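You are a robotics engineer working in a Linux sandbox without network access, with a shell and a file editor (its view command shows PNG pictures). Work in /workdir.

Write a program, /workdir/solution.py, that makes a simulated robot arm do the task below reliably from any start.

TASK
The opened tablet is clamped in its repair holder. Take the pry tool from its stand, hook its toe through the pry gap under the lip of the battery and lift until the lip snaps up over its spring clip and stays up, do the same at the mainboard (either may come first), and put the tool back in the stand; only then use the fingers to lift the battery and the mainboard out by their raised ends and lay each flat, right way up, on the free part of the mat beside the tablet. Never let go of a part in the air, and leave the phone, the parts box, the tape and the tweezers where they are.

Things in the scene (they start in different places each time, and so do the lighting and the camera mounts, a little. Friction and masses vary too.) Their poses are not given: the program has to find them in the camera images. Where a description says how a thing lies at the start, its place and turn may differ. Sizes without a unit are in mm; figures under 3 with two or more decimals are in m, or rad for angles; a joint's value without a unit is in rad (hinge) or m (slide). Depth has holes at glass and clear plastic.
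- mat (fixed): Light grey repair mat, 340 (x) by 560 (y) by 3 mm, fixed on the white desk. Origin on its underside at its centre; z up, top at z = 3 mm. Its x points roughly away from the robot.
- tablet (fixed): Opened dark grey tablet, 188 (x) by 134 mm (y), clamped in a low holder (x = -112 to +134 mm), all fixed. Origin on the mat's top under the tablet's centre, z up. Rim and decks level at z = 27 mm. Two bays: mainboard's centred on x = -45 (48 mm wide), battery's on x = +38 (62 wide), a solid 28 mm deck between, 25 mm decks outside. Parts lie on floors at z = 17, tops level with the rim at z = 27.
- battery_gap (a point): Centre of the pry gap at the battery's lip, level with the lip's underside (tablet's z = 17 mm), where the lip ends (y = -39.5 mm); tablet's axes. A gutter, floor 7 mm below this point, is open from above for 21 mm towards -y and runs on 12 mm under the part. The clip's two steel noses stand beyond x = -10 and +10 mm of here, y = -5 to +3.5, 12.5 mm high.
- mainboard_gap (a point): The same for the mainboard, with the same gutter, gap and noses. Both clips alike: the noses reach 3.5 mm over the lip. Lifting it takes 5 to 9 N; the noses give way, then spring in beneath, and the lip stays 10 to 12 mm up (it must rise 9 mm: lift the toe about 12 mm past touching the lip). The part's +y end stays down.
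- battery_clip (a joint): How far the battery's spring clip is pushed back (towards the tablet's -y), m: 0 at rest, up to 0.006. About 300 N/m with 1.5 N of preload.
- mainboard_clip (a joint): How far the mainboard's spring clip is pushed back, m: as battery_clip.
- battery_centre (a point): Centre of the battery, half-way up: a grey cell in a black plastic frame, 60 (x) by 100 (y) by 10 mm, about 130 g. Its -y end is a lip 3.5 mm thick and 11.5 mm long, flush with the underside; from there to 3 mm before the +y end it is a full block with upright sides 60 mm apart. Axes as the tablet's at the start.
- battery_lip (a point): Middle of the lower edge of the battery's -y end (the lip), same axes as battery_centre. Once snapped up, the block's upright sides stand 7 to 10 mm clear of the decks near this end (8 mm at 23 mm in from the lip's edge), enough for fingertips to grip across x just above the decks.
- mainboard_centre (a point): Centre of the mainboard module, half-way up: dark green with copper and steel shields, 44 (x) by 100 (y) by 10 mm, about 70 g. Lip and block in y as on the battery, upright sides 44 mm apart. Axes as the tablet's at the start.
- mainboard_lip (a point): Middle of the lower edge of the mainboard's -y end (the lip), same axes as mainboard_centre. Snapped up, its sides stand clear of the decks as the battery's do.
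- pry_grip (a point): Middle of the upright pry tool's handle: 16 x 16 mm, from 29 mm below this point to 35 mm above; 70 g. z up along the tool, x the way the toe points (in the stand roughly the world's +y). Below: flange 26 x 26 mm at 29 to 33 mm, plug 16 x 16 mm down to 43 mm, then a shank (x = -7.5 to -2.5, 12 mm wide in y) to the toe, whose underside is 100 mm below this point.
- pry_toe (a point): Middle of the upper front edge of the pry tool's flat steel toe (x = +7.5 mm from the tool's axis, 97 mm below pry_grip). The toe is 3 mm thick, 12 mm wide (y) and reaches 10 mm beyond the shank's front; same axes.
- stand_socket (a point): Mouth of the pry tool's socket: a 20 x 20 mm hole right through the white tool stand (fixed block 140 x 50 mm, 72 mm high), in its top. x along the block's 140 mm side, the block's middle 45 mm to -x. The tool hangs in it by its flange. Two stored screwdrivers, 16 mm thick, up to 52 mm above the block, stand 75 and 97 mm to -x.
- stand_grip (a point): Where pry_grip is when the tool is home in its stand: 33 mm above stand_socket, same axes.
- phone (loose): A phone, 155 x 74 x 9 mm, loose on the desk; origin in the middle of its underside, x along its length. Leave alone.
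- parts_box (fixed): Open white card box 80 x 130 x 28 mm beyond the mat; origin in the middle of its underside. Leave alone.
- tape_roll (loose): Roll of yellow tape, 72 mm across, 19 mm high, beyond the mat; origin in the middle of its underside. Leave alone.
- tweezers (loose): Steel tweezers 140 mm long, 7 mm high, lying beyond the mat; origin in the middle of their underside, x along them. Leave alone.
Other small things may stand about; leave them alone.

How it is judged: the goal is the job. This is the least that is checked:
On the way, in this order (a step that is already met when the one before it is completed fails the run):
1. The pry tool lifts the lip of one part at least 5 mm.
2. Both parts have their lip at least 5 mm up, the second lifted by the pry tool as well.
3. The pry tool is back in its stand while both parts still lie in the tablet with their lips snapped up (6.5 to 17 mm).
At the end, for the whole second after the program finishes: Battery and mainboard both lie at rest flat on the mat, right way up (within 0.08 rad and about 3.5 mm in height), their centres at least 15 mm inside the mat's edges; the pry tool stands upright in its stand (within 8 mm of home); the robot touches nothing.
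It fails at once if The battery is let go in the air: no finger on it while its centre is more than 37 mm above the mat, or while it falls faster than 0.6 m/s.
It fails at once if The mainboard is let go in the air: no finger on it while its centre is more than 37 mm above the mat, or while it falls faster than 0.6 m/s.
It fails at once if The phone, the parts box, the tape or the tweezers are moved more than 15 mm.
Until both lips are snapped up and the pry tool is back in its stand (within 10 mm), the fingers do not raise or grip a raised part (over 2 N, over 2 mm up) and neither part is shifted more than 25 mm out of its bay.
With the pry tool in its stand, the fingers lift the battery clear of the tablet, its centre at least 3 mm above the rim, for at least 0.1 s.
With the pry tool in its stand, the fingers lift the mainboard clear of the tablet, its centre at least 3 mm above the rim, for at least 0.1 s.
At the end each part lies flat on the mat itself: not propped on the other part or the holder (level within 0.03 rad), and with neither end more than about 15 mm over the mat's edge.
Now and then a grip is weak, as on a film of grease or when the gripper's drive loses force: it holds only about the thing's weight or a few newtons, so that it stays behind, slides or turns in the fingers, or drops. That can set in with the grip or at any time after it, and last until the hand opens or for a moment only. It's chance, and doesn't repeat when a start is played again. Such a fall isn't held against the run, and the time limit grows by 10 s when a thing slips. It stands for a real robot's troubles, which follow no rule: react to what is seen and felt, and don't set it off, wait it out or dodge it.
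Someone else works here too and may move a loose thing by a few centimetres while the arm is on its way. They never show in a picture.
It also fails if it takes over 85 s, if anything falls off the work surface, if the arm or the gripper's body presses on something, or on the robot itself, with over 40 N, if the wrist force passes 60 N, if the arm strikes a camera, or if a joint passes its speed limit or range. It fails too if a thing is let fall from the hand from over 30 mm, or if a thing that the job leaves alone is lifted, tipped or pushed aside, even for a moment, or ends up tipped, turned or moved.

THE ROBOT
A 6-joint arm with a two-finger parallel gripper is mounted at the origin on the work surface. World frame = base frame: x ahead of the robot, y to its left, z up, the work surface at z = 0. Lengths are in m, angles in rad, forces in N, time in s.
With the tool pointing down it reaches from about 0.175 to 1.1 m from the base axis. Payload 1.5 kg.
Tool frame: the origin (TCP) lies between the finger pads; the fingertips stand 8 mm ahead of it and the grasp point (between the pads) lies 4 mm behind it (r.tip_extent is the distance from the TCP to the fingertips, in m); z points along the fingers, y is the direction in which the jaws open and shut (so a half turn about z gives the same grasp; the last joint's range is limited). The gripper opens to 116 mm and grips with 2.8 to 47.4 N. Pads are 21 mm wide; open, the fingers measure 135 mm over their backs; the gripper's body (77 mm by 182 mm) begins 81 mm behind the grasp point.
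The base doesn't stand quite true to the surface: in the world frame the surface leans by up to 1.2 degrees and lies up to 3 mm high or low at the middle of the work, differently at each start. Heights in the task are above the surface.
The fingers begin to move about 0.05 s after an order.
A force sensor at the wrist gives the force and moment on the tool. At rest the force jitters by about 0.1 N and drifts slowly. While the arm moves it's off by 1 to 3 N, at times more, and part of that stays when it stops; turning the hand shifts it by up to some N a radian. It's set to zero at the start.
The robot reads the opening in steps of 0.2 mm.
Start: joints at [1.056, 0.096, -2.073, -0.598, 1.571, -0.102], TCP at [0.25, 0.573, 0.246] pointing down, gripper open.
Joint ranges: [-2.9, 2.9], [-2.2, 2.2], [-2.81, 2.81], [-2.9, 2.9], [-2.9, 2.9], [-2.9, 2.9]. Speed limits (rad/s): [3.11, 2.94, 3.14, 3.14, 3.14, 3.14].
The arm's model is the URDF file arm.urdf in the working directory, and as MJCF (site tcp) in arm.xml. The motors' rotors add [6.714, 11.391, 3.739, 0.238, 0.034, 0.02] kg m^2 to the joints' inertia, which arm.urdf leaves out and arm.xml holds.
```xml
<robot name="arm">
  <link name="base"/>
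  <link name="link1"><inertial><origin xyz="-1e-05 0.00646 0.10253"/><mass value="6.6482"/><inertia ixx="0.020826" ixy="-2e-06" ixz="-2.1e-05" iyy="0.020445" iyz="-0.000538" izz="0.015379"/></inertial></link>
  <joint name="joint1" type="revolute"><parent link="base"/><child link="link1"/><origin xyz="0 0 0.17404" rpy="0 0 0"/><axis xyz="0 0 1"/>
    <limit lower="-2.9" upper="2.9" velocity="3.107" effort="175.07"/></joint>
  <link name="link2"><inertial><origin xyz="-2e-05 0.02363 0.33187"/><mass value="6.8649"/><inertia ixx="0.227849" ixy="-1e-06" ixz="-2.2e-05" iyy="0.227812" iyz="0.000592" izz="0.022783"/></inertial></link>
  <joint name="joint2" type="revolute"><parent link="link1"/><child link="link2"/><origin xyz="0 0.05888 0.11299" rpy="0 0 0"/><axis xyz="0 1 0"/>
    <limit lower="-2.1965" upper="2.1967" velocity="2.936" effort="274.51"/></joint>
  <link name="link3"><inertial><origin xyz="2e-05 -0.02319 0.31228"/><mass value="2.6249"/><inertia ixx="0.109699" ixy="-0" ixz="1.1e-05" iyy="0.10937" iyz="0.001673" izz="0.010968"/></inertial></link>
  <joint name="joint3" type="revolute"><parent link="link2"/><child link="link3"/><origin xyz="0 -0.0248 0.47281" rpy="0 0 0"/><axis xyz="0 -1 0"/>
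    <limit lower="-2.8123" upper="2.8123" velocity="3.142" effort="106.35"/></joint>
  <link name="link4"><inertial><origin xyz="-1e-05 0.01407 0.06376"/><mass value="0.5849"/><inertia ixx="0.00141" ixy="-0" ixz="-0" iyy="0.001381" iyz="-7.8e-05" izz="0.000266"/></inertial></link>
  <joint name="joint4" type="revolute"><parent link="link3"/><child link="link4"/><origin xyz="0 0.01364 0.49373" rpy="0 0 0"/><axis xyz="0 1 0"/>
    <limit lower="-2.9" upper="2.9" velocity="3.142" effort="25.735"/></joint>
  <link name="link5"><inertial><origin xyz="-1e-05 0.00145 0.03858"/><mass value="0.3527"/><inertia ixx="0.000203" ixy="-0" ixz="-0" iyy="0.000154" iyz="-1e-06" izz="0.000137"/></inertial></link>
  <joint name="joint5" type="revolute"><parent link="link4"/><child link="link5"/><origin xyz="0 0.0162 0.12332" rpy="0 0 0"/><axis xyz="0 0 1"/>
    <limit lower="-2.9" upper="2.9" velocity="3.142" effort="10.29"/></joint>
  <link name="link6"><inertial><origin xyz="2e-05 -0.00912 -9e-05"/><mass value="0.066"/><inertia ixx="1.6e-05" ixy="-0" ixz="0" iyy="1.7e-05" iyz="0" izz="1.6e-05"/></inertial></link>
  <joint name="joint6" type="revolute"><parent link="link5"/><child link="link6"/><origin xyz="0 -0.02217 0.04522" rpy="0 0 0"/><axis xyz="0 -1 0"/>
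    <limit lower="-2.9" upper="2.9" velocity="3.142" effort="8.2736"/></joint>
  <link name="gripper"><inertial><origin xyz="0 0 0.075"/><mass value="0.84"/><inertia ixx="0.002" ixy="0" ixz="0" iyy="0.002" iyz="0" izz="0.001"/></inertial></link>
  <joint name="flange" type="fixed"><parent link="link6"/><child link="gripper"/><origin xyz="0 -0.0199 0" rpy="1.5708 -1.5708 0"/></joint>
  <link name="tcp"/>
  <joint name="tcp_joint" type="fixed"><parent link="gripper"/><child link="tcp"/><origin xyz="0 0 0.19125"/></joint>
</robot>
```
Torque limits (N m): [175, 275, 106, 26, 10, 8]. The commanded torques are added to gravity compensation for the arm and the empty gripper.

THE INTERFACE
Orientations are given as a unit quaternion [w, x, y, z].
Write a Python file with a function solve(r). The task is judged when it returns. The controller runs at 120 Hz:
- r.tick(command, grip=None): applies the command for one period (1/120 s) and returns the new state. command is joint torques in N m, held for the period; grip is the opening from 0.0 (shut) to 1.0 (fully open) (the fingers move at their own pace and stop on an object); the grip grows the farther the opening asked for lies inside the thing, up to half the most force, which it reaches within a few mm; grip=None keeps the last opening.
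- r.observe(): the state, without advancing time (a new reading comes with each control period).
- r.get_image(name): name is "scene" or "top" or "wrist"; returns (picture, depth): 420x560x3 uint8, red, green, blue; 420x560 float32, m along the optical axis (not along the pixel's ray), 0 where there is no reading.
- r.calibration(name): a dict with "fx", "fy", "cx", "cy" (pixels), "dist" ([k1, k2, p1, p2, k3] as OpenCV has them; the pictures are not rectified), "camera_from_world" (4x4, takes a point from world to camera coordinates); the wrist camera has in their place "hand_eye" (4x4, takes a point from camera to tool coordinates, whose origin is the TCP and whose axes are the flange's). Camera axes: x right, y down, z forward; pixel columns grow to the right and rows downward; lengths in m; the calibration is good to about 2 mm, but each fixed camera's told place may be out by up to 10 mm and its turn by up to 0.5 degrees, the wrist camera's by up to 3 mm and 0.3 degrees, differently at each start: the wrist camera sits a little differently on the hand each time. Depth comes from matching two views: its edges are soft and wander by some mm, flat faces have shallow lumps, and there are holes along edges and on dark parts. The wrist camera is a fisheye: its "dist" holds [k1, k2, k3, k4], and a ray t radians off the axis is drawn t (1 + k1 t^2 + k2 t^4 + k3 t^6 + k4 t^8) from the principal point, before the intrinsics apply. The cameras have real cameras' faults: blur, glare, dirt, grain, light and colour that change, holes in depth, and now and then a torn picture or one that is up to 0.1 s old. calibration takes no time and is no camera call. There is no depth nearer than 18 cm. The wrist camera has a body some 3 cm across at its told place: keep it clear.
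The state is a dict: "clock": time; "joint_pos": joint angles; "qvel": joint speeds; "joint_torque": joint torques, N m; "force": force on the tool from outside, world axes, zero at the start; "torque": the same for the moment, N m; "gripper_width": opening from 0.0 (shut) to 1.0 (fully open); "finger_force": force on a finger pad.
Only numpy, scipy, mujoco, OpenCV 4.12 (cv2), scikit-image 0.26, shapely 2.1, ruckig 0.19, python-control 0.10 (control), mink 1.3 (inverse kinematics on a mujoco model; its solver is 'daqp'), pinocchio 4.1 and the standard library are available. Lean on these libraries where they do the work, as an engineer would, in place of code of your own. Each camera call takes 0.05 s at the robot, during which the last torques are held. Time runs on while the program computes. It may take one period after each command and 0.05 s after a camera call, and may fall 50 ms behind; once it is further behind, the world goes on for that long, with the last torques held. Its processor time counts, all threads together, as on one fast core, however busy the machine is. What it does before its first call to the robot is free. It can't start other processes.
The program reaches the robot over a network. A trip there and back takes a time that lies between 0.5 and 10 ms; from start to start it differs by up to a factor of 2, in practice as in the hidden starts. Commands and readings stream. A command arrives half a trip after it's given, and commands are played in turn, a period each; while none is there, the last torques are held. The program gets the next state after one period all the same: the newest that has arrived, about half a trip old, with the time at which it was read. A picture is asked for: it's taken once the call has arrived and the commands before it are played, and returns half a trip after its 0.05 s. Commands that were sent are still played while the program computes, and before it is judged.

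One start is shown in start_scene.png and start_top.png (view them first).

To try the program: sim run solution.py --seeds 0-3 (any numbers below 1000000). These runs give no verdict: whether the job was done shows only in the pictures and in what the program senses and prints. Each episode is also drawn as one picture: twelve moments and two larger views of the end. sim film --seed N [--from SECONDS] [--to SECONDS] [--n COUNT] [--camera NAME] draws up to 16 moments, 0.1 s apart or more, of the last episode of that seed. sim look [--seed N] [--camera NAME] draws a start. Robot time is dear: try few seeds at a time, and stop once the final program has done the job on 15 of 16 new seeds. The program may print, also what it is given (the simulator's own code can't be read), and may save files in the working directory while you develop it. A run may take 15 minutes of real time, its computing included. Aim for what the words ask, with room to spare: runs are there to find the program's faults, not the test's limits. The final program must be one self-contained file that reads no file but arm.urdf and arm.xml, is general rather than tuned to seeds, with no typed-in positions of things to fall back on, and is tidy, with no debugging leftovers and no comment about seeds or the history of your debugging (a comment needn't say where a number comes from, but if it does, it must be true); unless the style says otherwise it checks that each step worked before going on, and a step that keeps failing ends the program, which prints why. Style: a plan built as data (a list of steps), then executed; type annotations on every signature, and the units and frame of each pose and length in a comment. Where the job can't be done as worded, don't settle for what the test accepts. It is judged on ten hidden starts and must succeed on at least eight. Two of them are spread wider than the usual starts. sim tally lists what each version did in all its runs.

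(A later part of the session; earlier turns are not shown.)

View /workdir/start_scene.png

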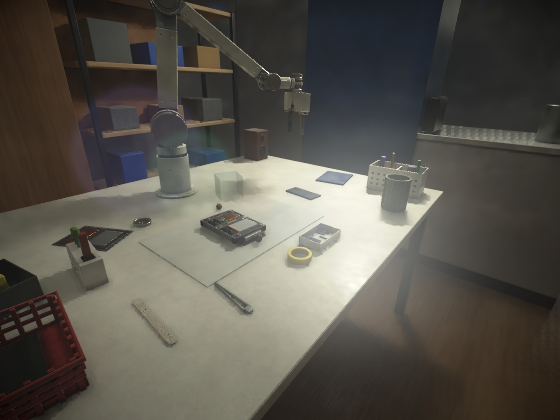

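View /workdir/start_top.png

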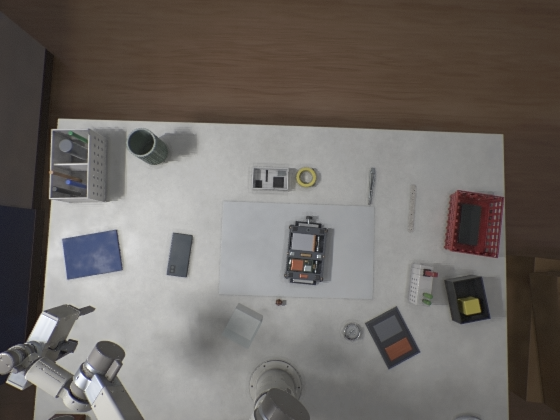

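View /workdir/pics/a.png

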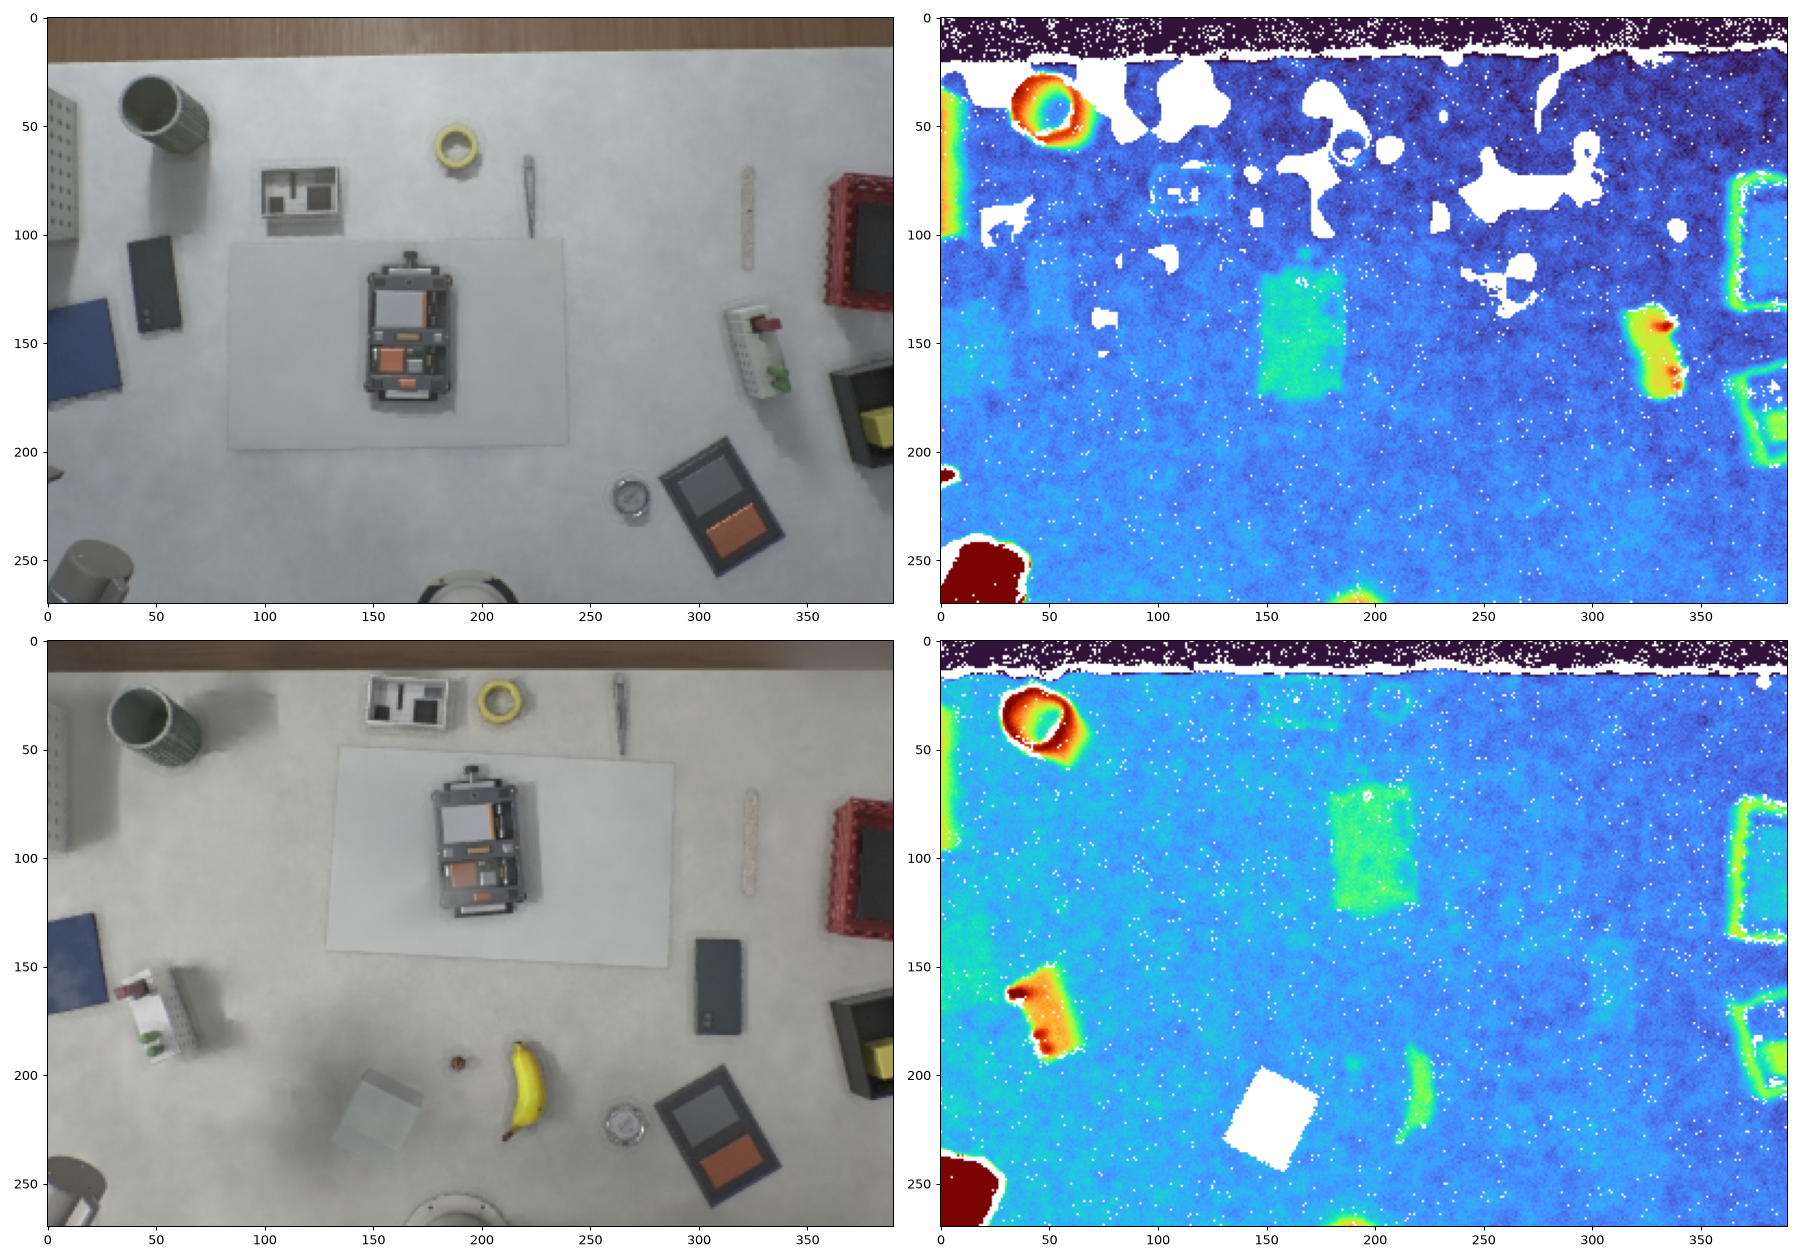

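```bash
cd /workdir; cat > dev/base.py <<'E'
import numpy as np, cv2, mujoco, pickle, time, os
from scipy.spatial.transform import Rotation as Rot
DT=1/120
model=mujoco.MjModel.from_xml_path('/workdir/arm.xml'); model.opt.gravity[:]=0; data=mujoco.MjData(model)
def fk(q):
    data.qpos[:]=q; mujoco.mj_kinematics(model,data); T=np.eye(4); T[:3,:3]=data.site_xmat[0].reshape(3,3); T[:3,3]=data.site_xpos[0]; return T
def jac():
    mujoco.mj_comPos(model,data); J=np.zeros((6,6)); mujoco.mj_jacSite(model,data,J[:3],J[3:],0); return J
def ik(T,q):
    q=q.copy()
    for _ in range(30):
        A=fk(q); e=np.r_[T[:3,3]-A[:3,3],cv2.Rodrigues(T[:3,:3]@A[:3,:3].T)[0].ravel()]
        if np.abs(e).max()<1e-7: break
        d=np.linalg.solve(jac(),e); q+=d*min(1,0.4/np.abs(d).max())
    return q
def dyn(q,v):
    data.qpos[:]=q; data.qvel[:]=v; mujoco.mj_forward(model,data); M=np.zeros((6,6))
    for i in range(6): mujoco.mj_mulM(model,data,M[i],np.eye(6)[i])
    return M,data.qfrc_bias.copy()
def down(p,yaw):
    T=np.eye(4); c,s=np.cos(yaw),np.sin(yaw); T[:3,:3]=[[c,s,0],[s,-c,0],[0,0,-1]]; T[:3,3]=p; return T
def cloud(c,z):
    K=np.array([[c['fx'],0,c['cx']],[0,c['fy'],c['cy']],[0,0,1]])
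    u,v=np.meshgrid(np.arange(560.),np.arange(420.))
    n=cv2.undistortPoints(np.stack([u,v],-1).reshape(-1,1,2),K,c['dist']).reshape(420,560,2)
    P=np.dstack([n*z[...,None],z]); T=np.linalg.inv(c['camera_from_world']); return P@T[:3,:3].T+T[:3,3]
def coarse(c,z):
    W=cloud(c,z)[z>0]; W=W[(W[:,0]>.15)&(W[:,0]<.9)&(abs(W[:,1])<.7)]
    A=np.c_[W[:,:2],np.ones(len(W))]; k=abs(W[:,2])<.04
    for t in (.015,.008,.006,.005):
        pl=np.linalg.lstsq(A[k],W[k,2],rcond=None)[0]; h=W[:,2]-A@pl; k=abs(h)<t
    out=[]
    for (lo,hi,L,B) in ((.018,.04,.21,.134),(.06,.135,.14,.05)):
        g=np.zeros((200,360),np.float32); n=g.copy(); ij=((W[:,:2]-[.12,-.72])/.004).astype(int)
        np.add.at(g,tuple(ij.T),np.where((h>lo)&(h<hi),1,-1)); np.add.at(n,tuple(ij.T),1); g/=np.maximum(n,1)
        best=(-9,)
        for a in np.radians(np.arange(-40,41,3)):
            x,y=np.meshgrid(np.arange(-45,46)*.004,np.arange(-45,46)*.004,indexing='ij'); u=abs(x*np.cos(a)+y*np.sin(a)); v=abs(-x*np.sin(a)+y*np.cos(a))
            i=(u<L/2)&(v<B/2); o=(u<L/2+.025)&(v<B/2+.025)&~i
            s=cv2.filter2D(g,-1,(i/i.sum()-o/o.sum()).astype(np.float32)); m=np.unravel_index(s.argmax(),s.shape)
            best=max(best,(s.max(),.122+m[0]*.004,-.718+m[1]*.004,a))
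        out.append(best)
    return pl,out
class Arm:
    def __init__(s,r):
        s.r=r; s.s=r.observe(); s.q=s.s['joint_pos'].copy(); s.I=np.zeros(6); s.log=[]; s.w=np.array([20,20,20,22,28,28.]); s.tau=np.zeros(6)
    def step(s,q,v,a,grip=None):
        M,b=dyn(q,v); e=s.q-s.s['joint_pos']; w=s.w
        s.I+=DT*(M@(w**3*.15*e))
        s.tau=M@(a+w*w*e+1.5*w*(v-s.s['qvel']))+b+s.I
        s.q=q; s.s=s.r.tick(s.tau,grip); s.log.append((q,v,a,s.tau,s.s))
    def move(s,T,dur,grip=None):
        q0=s.q.copy(); q1=ik(T,q0); dur=max(dur,1.875*np.abs(q1-q0).max()/2.2); n=int(dur/DT)
        for i in range(1,n+1):
            u=i/n; s.step(q0+(q1-q0)*(10*u**3-15*u**4+6*u**5),(q1-q0)*(30*u**2-60*u**3+30*u**4)/(n*DT),(q1-q0)*(60*u-180*u**2+120*u**3)/(n*DT)**2,grip)
    def hold(s,t,grip=None):
        for i in range(int(t/DT)): s.step(s.q,np.zeros(6),np.zeros(6),grip)
E
cat > dev/p1.py <<'E'
def solve(r):
    a=Arm(r); c=r.calibration('top'); im=r.get_image('top'); pl,(t,st)=coarse(c,im[1]); print(pl,t,st)
    D={'top':(c,im),'wc':r.calibration('wrist'),'views':[],'coarse':(pl,t,st)}
    a.s=r.observe()
    def view(p,yaw,tag):
        T=down(p,yaw); T[:3,3]-=T[:3,:3]@np.array([.03,.02,0])
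        q=ik(down(T[:3,3],(yaw+np.arctan2(fk(a.q)[1,0],fk(a.q)[0,0]))/2),a.q)
        a.move(T,1.5); a.hold(.4); im=r.get_image('wrist'); a.hold(.05); D['views'].append((tag,a.s['joint_pos'],im)); print(tag,a.q.round(2),(fk(a.s['joint_pos'])[:3,3]-T[:3,3])*1e3)
    print(fk(a.q))
    s=np.array([st[1]+.03*np.cos(st[3]),st[2]+.03*np.sin(st[3])])
    view([*s,.24],st[3],'s'); view([*s,.17],st[3],'s'); view([*s,.17],st[3]+1.5,'s');view([*s,.17],st[3],'s'); view([*s,.17],st[3]-1.5,'s')
    view([t[1],t[2],.2],t[3]-1.57,'t'); view([t[1],t[2],.065],t[3]-1.57,'t'); view([t[1],t[2],.065],t[3],'t'); view([t[1],t[2],.065],t[3]+1.57,'t')
    D['log']=a.log
    pickle.dump(D,open('/workdir/data/p1_%d.pkl'%(t[1]*1000),'wb'))
E
cat dev/base.py dev/p1.py > dev/run.py
cd dev; python -c "
from base import *
for k in range(2):
    d=pickle.load(open(f'../data/p0_{k}.pkl','rb')); t=time.time(); print(coarse(d['top'][0],d['top'][1][0][1]),time.time()-t)
q=d['s']['joint_pos']; print(fk(q))
for y in (1.57,0,-1.57): q=ik(down([.5,0,.1],y),q); print(q)
"
```

```text
(array([-0.02038783,  0.007186  ,  0.01260995]), [(np.float32(1.6119262), np.float64(0.47000000000000003), np.float64(0.10200000000000009), np.float64(-0.06981317007977318)), (np.float32(1.28366), np.float64(0.426), np.float64(-0.46599999999999997), np.float64(0.24434609527920614))]) 0.499920129776001
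(array([-0.00248099,  0.01261763,  0.01462013]), [(np.float32(1.5937644), np.float64(0.65), np.float64(-0.03799999999999992), np.float64(0.03490658503988659)), (np.float32(1.1490481), np.float64(0.394), np.float64(0.47), np.float64(0.4014257279586958))]) 0.5127599239349365
[[ 4.00255257e-01  9.16403355e-01 -7.87691515e-04  2.49958243e-01]
 [ 9.16402346e-01 -4.00255995e-01 -1.37088357e-03  5.72338021e-01]
 [-1.57156056e-03 -1.73138994e-04 -9.99998750e-01  2.45682865e-01]
 [ 0.00000000e+00  0.00000000e+00  0.00000000e+00  1.00000000e+00]]
[-0.12818961  0.14848272 -2.44466579 -1.02235464  1.57079418 -1.69819327]
[-0.12819051  0.14848146 -2.44466607 -1.02235163  1.57079254 -0.12819419]
[-0.12819079  0.14847965 -2.44466549 -1.02234485  1.57079584  1.44180554]
```

```bash
cd /workdir; sim run dev/run.py --seeds 1; ls data pics
```

```text
seed 1: ran (19.9 s, 0.35 s of it while the program computed)
  peaks (forces smoothed over 0.04 s; joint_speed as a share of its limit): {'wrist_N': 2.7, 'joint_speed': 0.71}
  printed:
    [-0.02038783  0.007186    0.01260995] (np.float32(1.6119262), np.float64(0.47000000000000003), np.float64(0.10200000000000009), np.float64(-0.06981317007977318)) (np.float32(1.28366), np.float64(0.426), np.float64(-0.46599999999999997), np.float64(0.24434609527920614))
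    [[ 4.00251191e-01  9.16405128e-01 -7.90826510e-04  2.49949468e-01]
     [ 9.16404127e-01 -4.00251933e-01 -1.36606488e-03  5.72337326e-01]
     [-1.56839870e-03 -1.77947584e-04 -9.99998754e-01  2.45684779e-01]
     [ 0.00000000e+00  0.00000000e+00  0.00000000e+00  1.00000000e+00]]
    s [-0.92  0.08 -2.1  -0.62  1.57 -1.16] [-1.71478636 -1.53698688 -0.00896701]
    s [-0.92  0.19 -2.16 -0.78  1.57 -1.16] [-0.01092871 -0.03195949 -0.12787361]
    s [-0.94  0.28 -2.05 -0.76  1.57 -2.68] [ 0.07666663 -0.10032907  0.00606973]
    s [-0.92  0.19 -2.16 -0.78  1.57 -1.16] [-0.09870623  0.10419758 -0.02912566]
    s [-0.84  0.22 -2.12 -0.77  1.57  0.41] [ 0.14510418  0.02720396 -0.03927923]
    t [ 0.13 -0.07 -2.36 -0.72  1.57  1.77] [-0.6067418   1.10077709 -0.02477987]
    t [ 0.13  0.26 -2.43 -1.12  1.57  1.77] [-0.039334    0.05132141 -0.25312051]
    t [ 0.13  0.19 -2.54 -1.16  1.57  0.2 ] [-0.0941387  -0.24088607 -0.01642572]
    t [ 0.02  0.18 -2.55 -1.17  1.57 -1.48] [ 0.04656854 -0.12483967  0.02499697]
seed 1 drawn, picture: /workdir/pics/film_3_1.png
1 run
data:
p0_0.pkl
p0_1.pkl
p1_470.pkl

pics:
a.png
film_3_1.png
look_1.png
look_2.png
look_3.png
look_4.png
look_5.png
look_6.png
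look_7.png
m.png
```

```bash
cd /workdir/dev; cat > v1.py <<'E'
from base import *
import matplotlib; matplotlib.use('Agg'); import matplotlib.pyplot as plt
D=pickle.load(open('../data/p1_470.pkl','rb'))
ims=[v[2][0][...,::-1] for v in D['views']]
cv2.imwrite('../pics/a.png',np.vstack([np.hstack(ims[i:i+3]) for i in (0,3,6)]))
L=D['log']; t=np.array([l[4]['clock'] for l in L]); q=np.array([l[4]['joint_pos'] for l in L]); qd=np.array([l[0] for l in L]); tau=np.array([l[3] for l in L]); v=np.array([l[4]['qvel'] for l in L]); F=np.array([l[4]['force'] for l in L])
ff=np.array([(lambda M,b:M@l[2]+b)(*dyn(l[0],l[1])) for l in L])
fig,ax=plt.subplots(7,2,figsize=(20,14))
for j in range(6):
    ax[j,0].plot(t,(qd-q)[:,j]*1e3); ax[j,1].plot(v[:,j],(tau-ff)[:,j],'.',ms=2); ax[j,0].grid();ax[j,1].grid()
ax[6,0].plot(t,F); ax[6,1].plot(np.diff(t)[:900],'.'); ax[6,1].set_ylim(0,.03)
plt.tight_layout(); plt.savefig('../pics/b.png',dpi=90)
E
python v1.py
```

View /workdir/pics/a.png

View /workdir/pics/b.png

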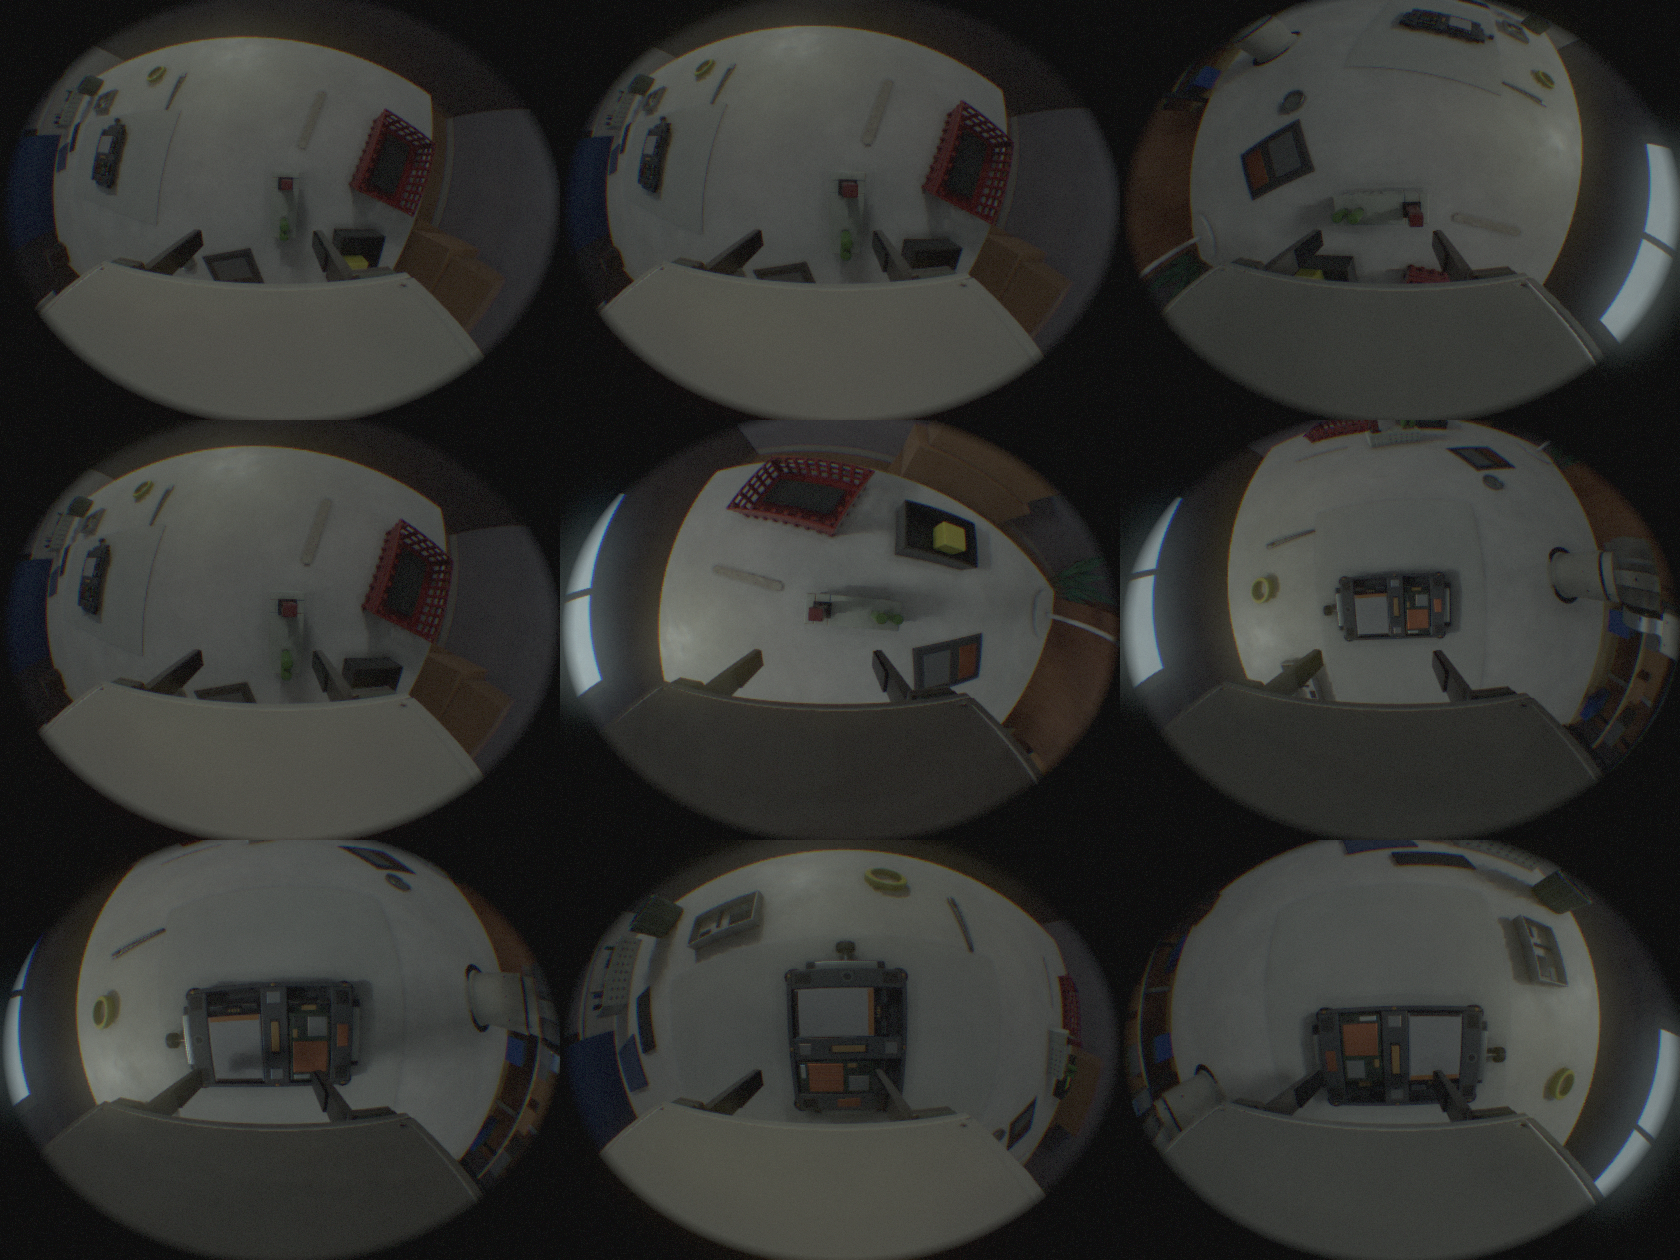

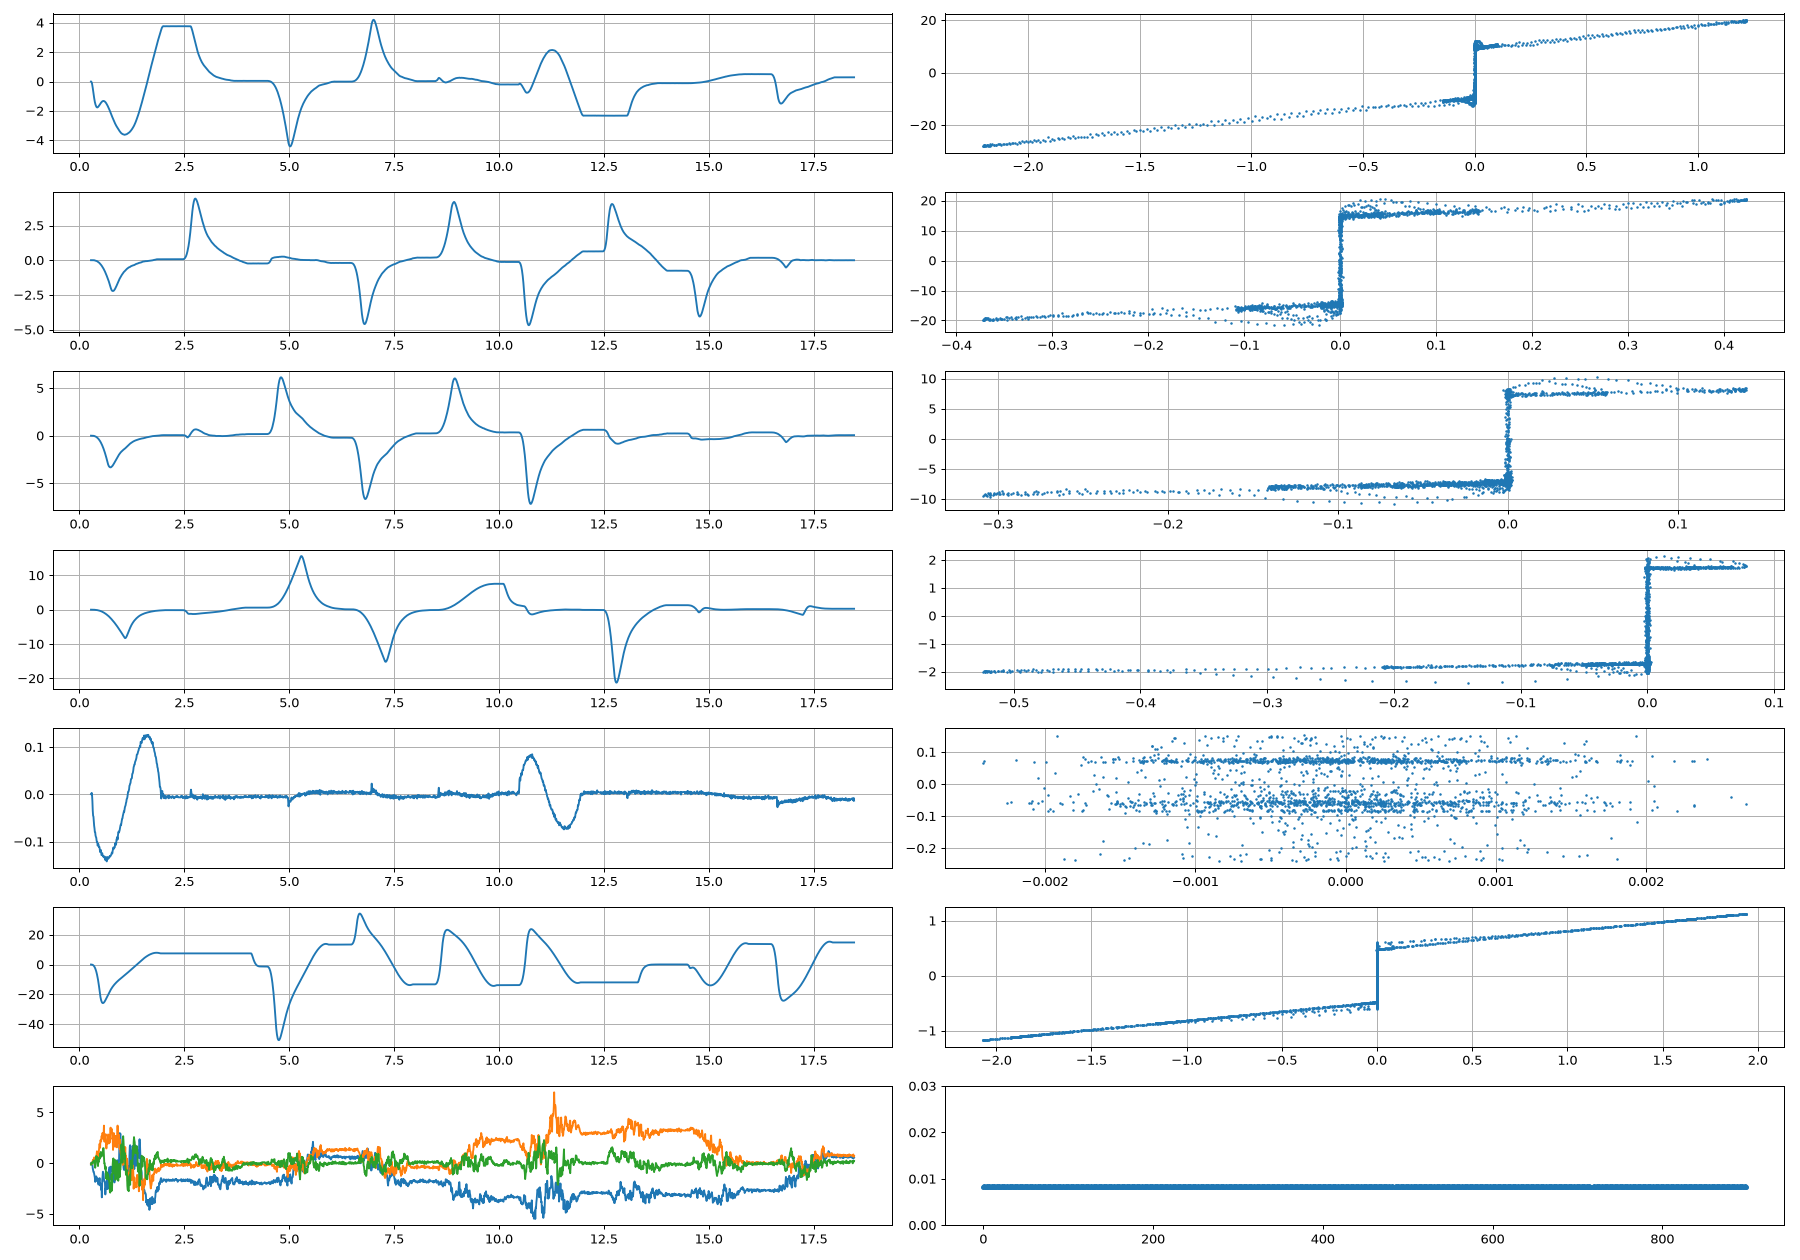

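```bash
cd /workdir/dev; cat >> base.py <<'E'
def fproj(c,P):
    r=np.hypot(P[...,0],P[...,1]); t=np.arctan2(r,P[...,2]); k=c['dist']; t2=t*t
    s=t*(1+t2*(k[0]+t2*(k[1]+t2*(k[2]+t2*k[3]))))/np.maximum(r,1e-9)
    return np.stack([c['fx']*s*P[...,0]+c['cx'],c['fy']*s*P[...,1]+c['cy']],-1)
def frays(c):
    u,v=np.meshgrid(np.arange(560.),np.arange(420.)); x=(u-c['cx'])/c['fx']; y=(v-c['cy'])/c['fy']; d=np.hypot(x,y); k=c['dist']
    ts=np.linspace(0,1.5,500); t=np.interp(d,ts*(1+k[0]*ts**2+k[1]*ts**4+k[2]*ts**6+k[3]*ts**8),ts); s=np.tan(t)/np.maximum(d,1e-9)
    return np.dstack([x*s,y*s,np.ones_like(x)])
E
cat > v2.py <<'E'
from base import *
import matplotlib; matplotlib.use('Agg'); import matplotlib.pyplot as plt
D=pickle.load(open('../data/p1_470.pkl','rb')); c=D['wc']; pl,t,st=D['coarse']; R=frays(c)
for name,idx,o,h,ext in (('a',(6,7,8),t,.03,(.14,.09)),('b',(1,2,4),st,.072,(.11,.07))):
  fig,ax=plt.subplots(3,2,figsize=(20,18))
  for k,i in enumerate(idx):
    tag,q,(rgb,z)=D['views'][i]; C=fk(q)@c['hand_eye']; W=(R*z[...,None])@C[:3,:3].T+C[:3,3]
    ok=(z>0)&(abs(W[...,2])<.02)&(R[...,0]**2+R[...,1]**2<1.5); A=np.dstack([W[...,:2],np.ones_like(z)])
    for tt in (.01,.005,.004):
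        p=np.linalg.lstsq(A[ok],W[ok][:,2],rcond=None)[0]; H=W[...,2]-A@p; ok=(z>0)&(abs(H)<tt)&(R[...,0]**2+R[...,1]**2<1.5)
    print(p,p@[o[1],o[2],1],H[ok].std())
    x,y=np.meshgrid(np.arange(-ext[0],ext[0],.0003),np.arange(-ext[1],ext[1],.0003)); a=o[3]
    X=o[1]+x*np.cos(a)-y*np.sin(a); Y=o[2]+x*np.sin(a)+y*np.cos(a); P=np.dstack([X,Y,p[0]*X+p[1]*Y+p[2]+h-(.003 if name=='a' else 0)])
    uv=fproj(c,(P-C[:3,3])@C[:3,:3]).astype(np.float32); im=cv2.remap(rgb,uv,None,cv2.INTER_CUBIC)
    e=np.array([-ext[0],ext[0],-ext[1],ext[1]])*1e3
    ax[k,0].imshow(np.clip((im-15.)/100,0,1),origin='lower',extent=e)
    ax[k,1].imshow(cv2.remap(np.where(z>0,H,np.nan).astype(np.float32),uv,None,cv2.INTER_NEAREST),origin='lower',extent=e,cmap='turbo',vmin=-.005,vmax=.04 if name=='a' else .145)
  plt.tight_layout(); plt.savefig(f'../pics/{name}.png',dpi=90)
E
python v2.py
```

View /workdir/pics/a.png

View /workdir/pics/b.png

```text
[-2.41389657e-02  1.67911512e-06  1.54552986e-02] 0.004110155977396637 0.0011453492507813127
[-0.02658773  0.00063698  0.01657827] 0.004147007497389218 0.0011974572360870287
[-0.01214453 -0.00249693  0.01011298] 0.004150361981092697 0.0011012259173340572
[-0.02051348  0.00170119  0.01138814] 0.0018566460554423625 0.0011971656847524664
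[-0.02179671 -0.00339388  0.00963567] 0.001931817754803754 0.001352514674677377
[-0.0163683   0.00070517  0.00889798] 0.00159647615249412 0.0010203757832227228
```

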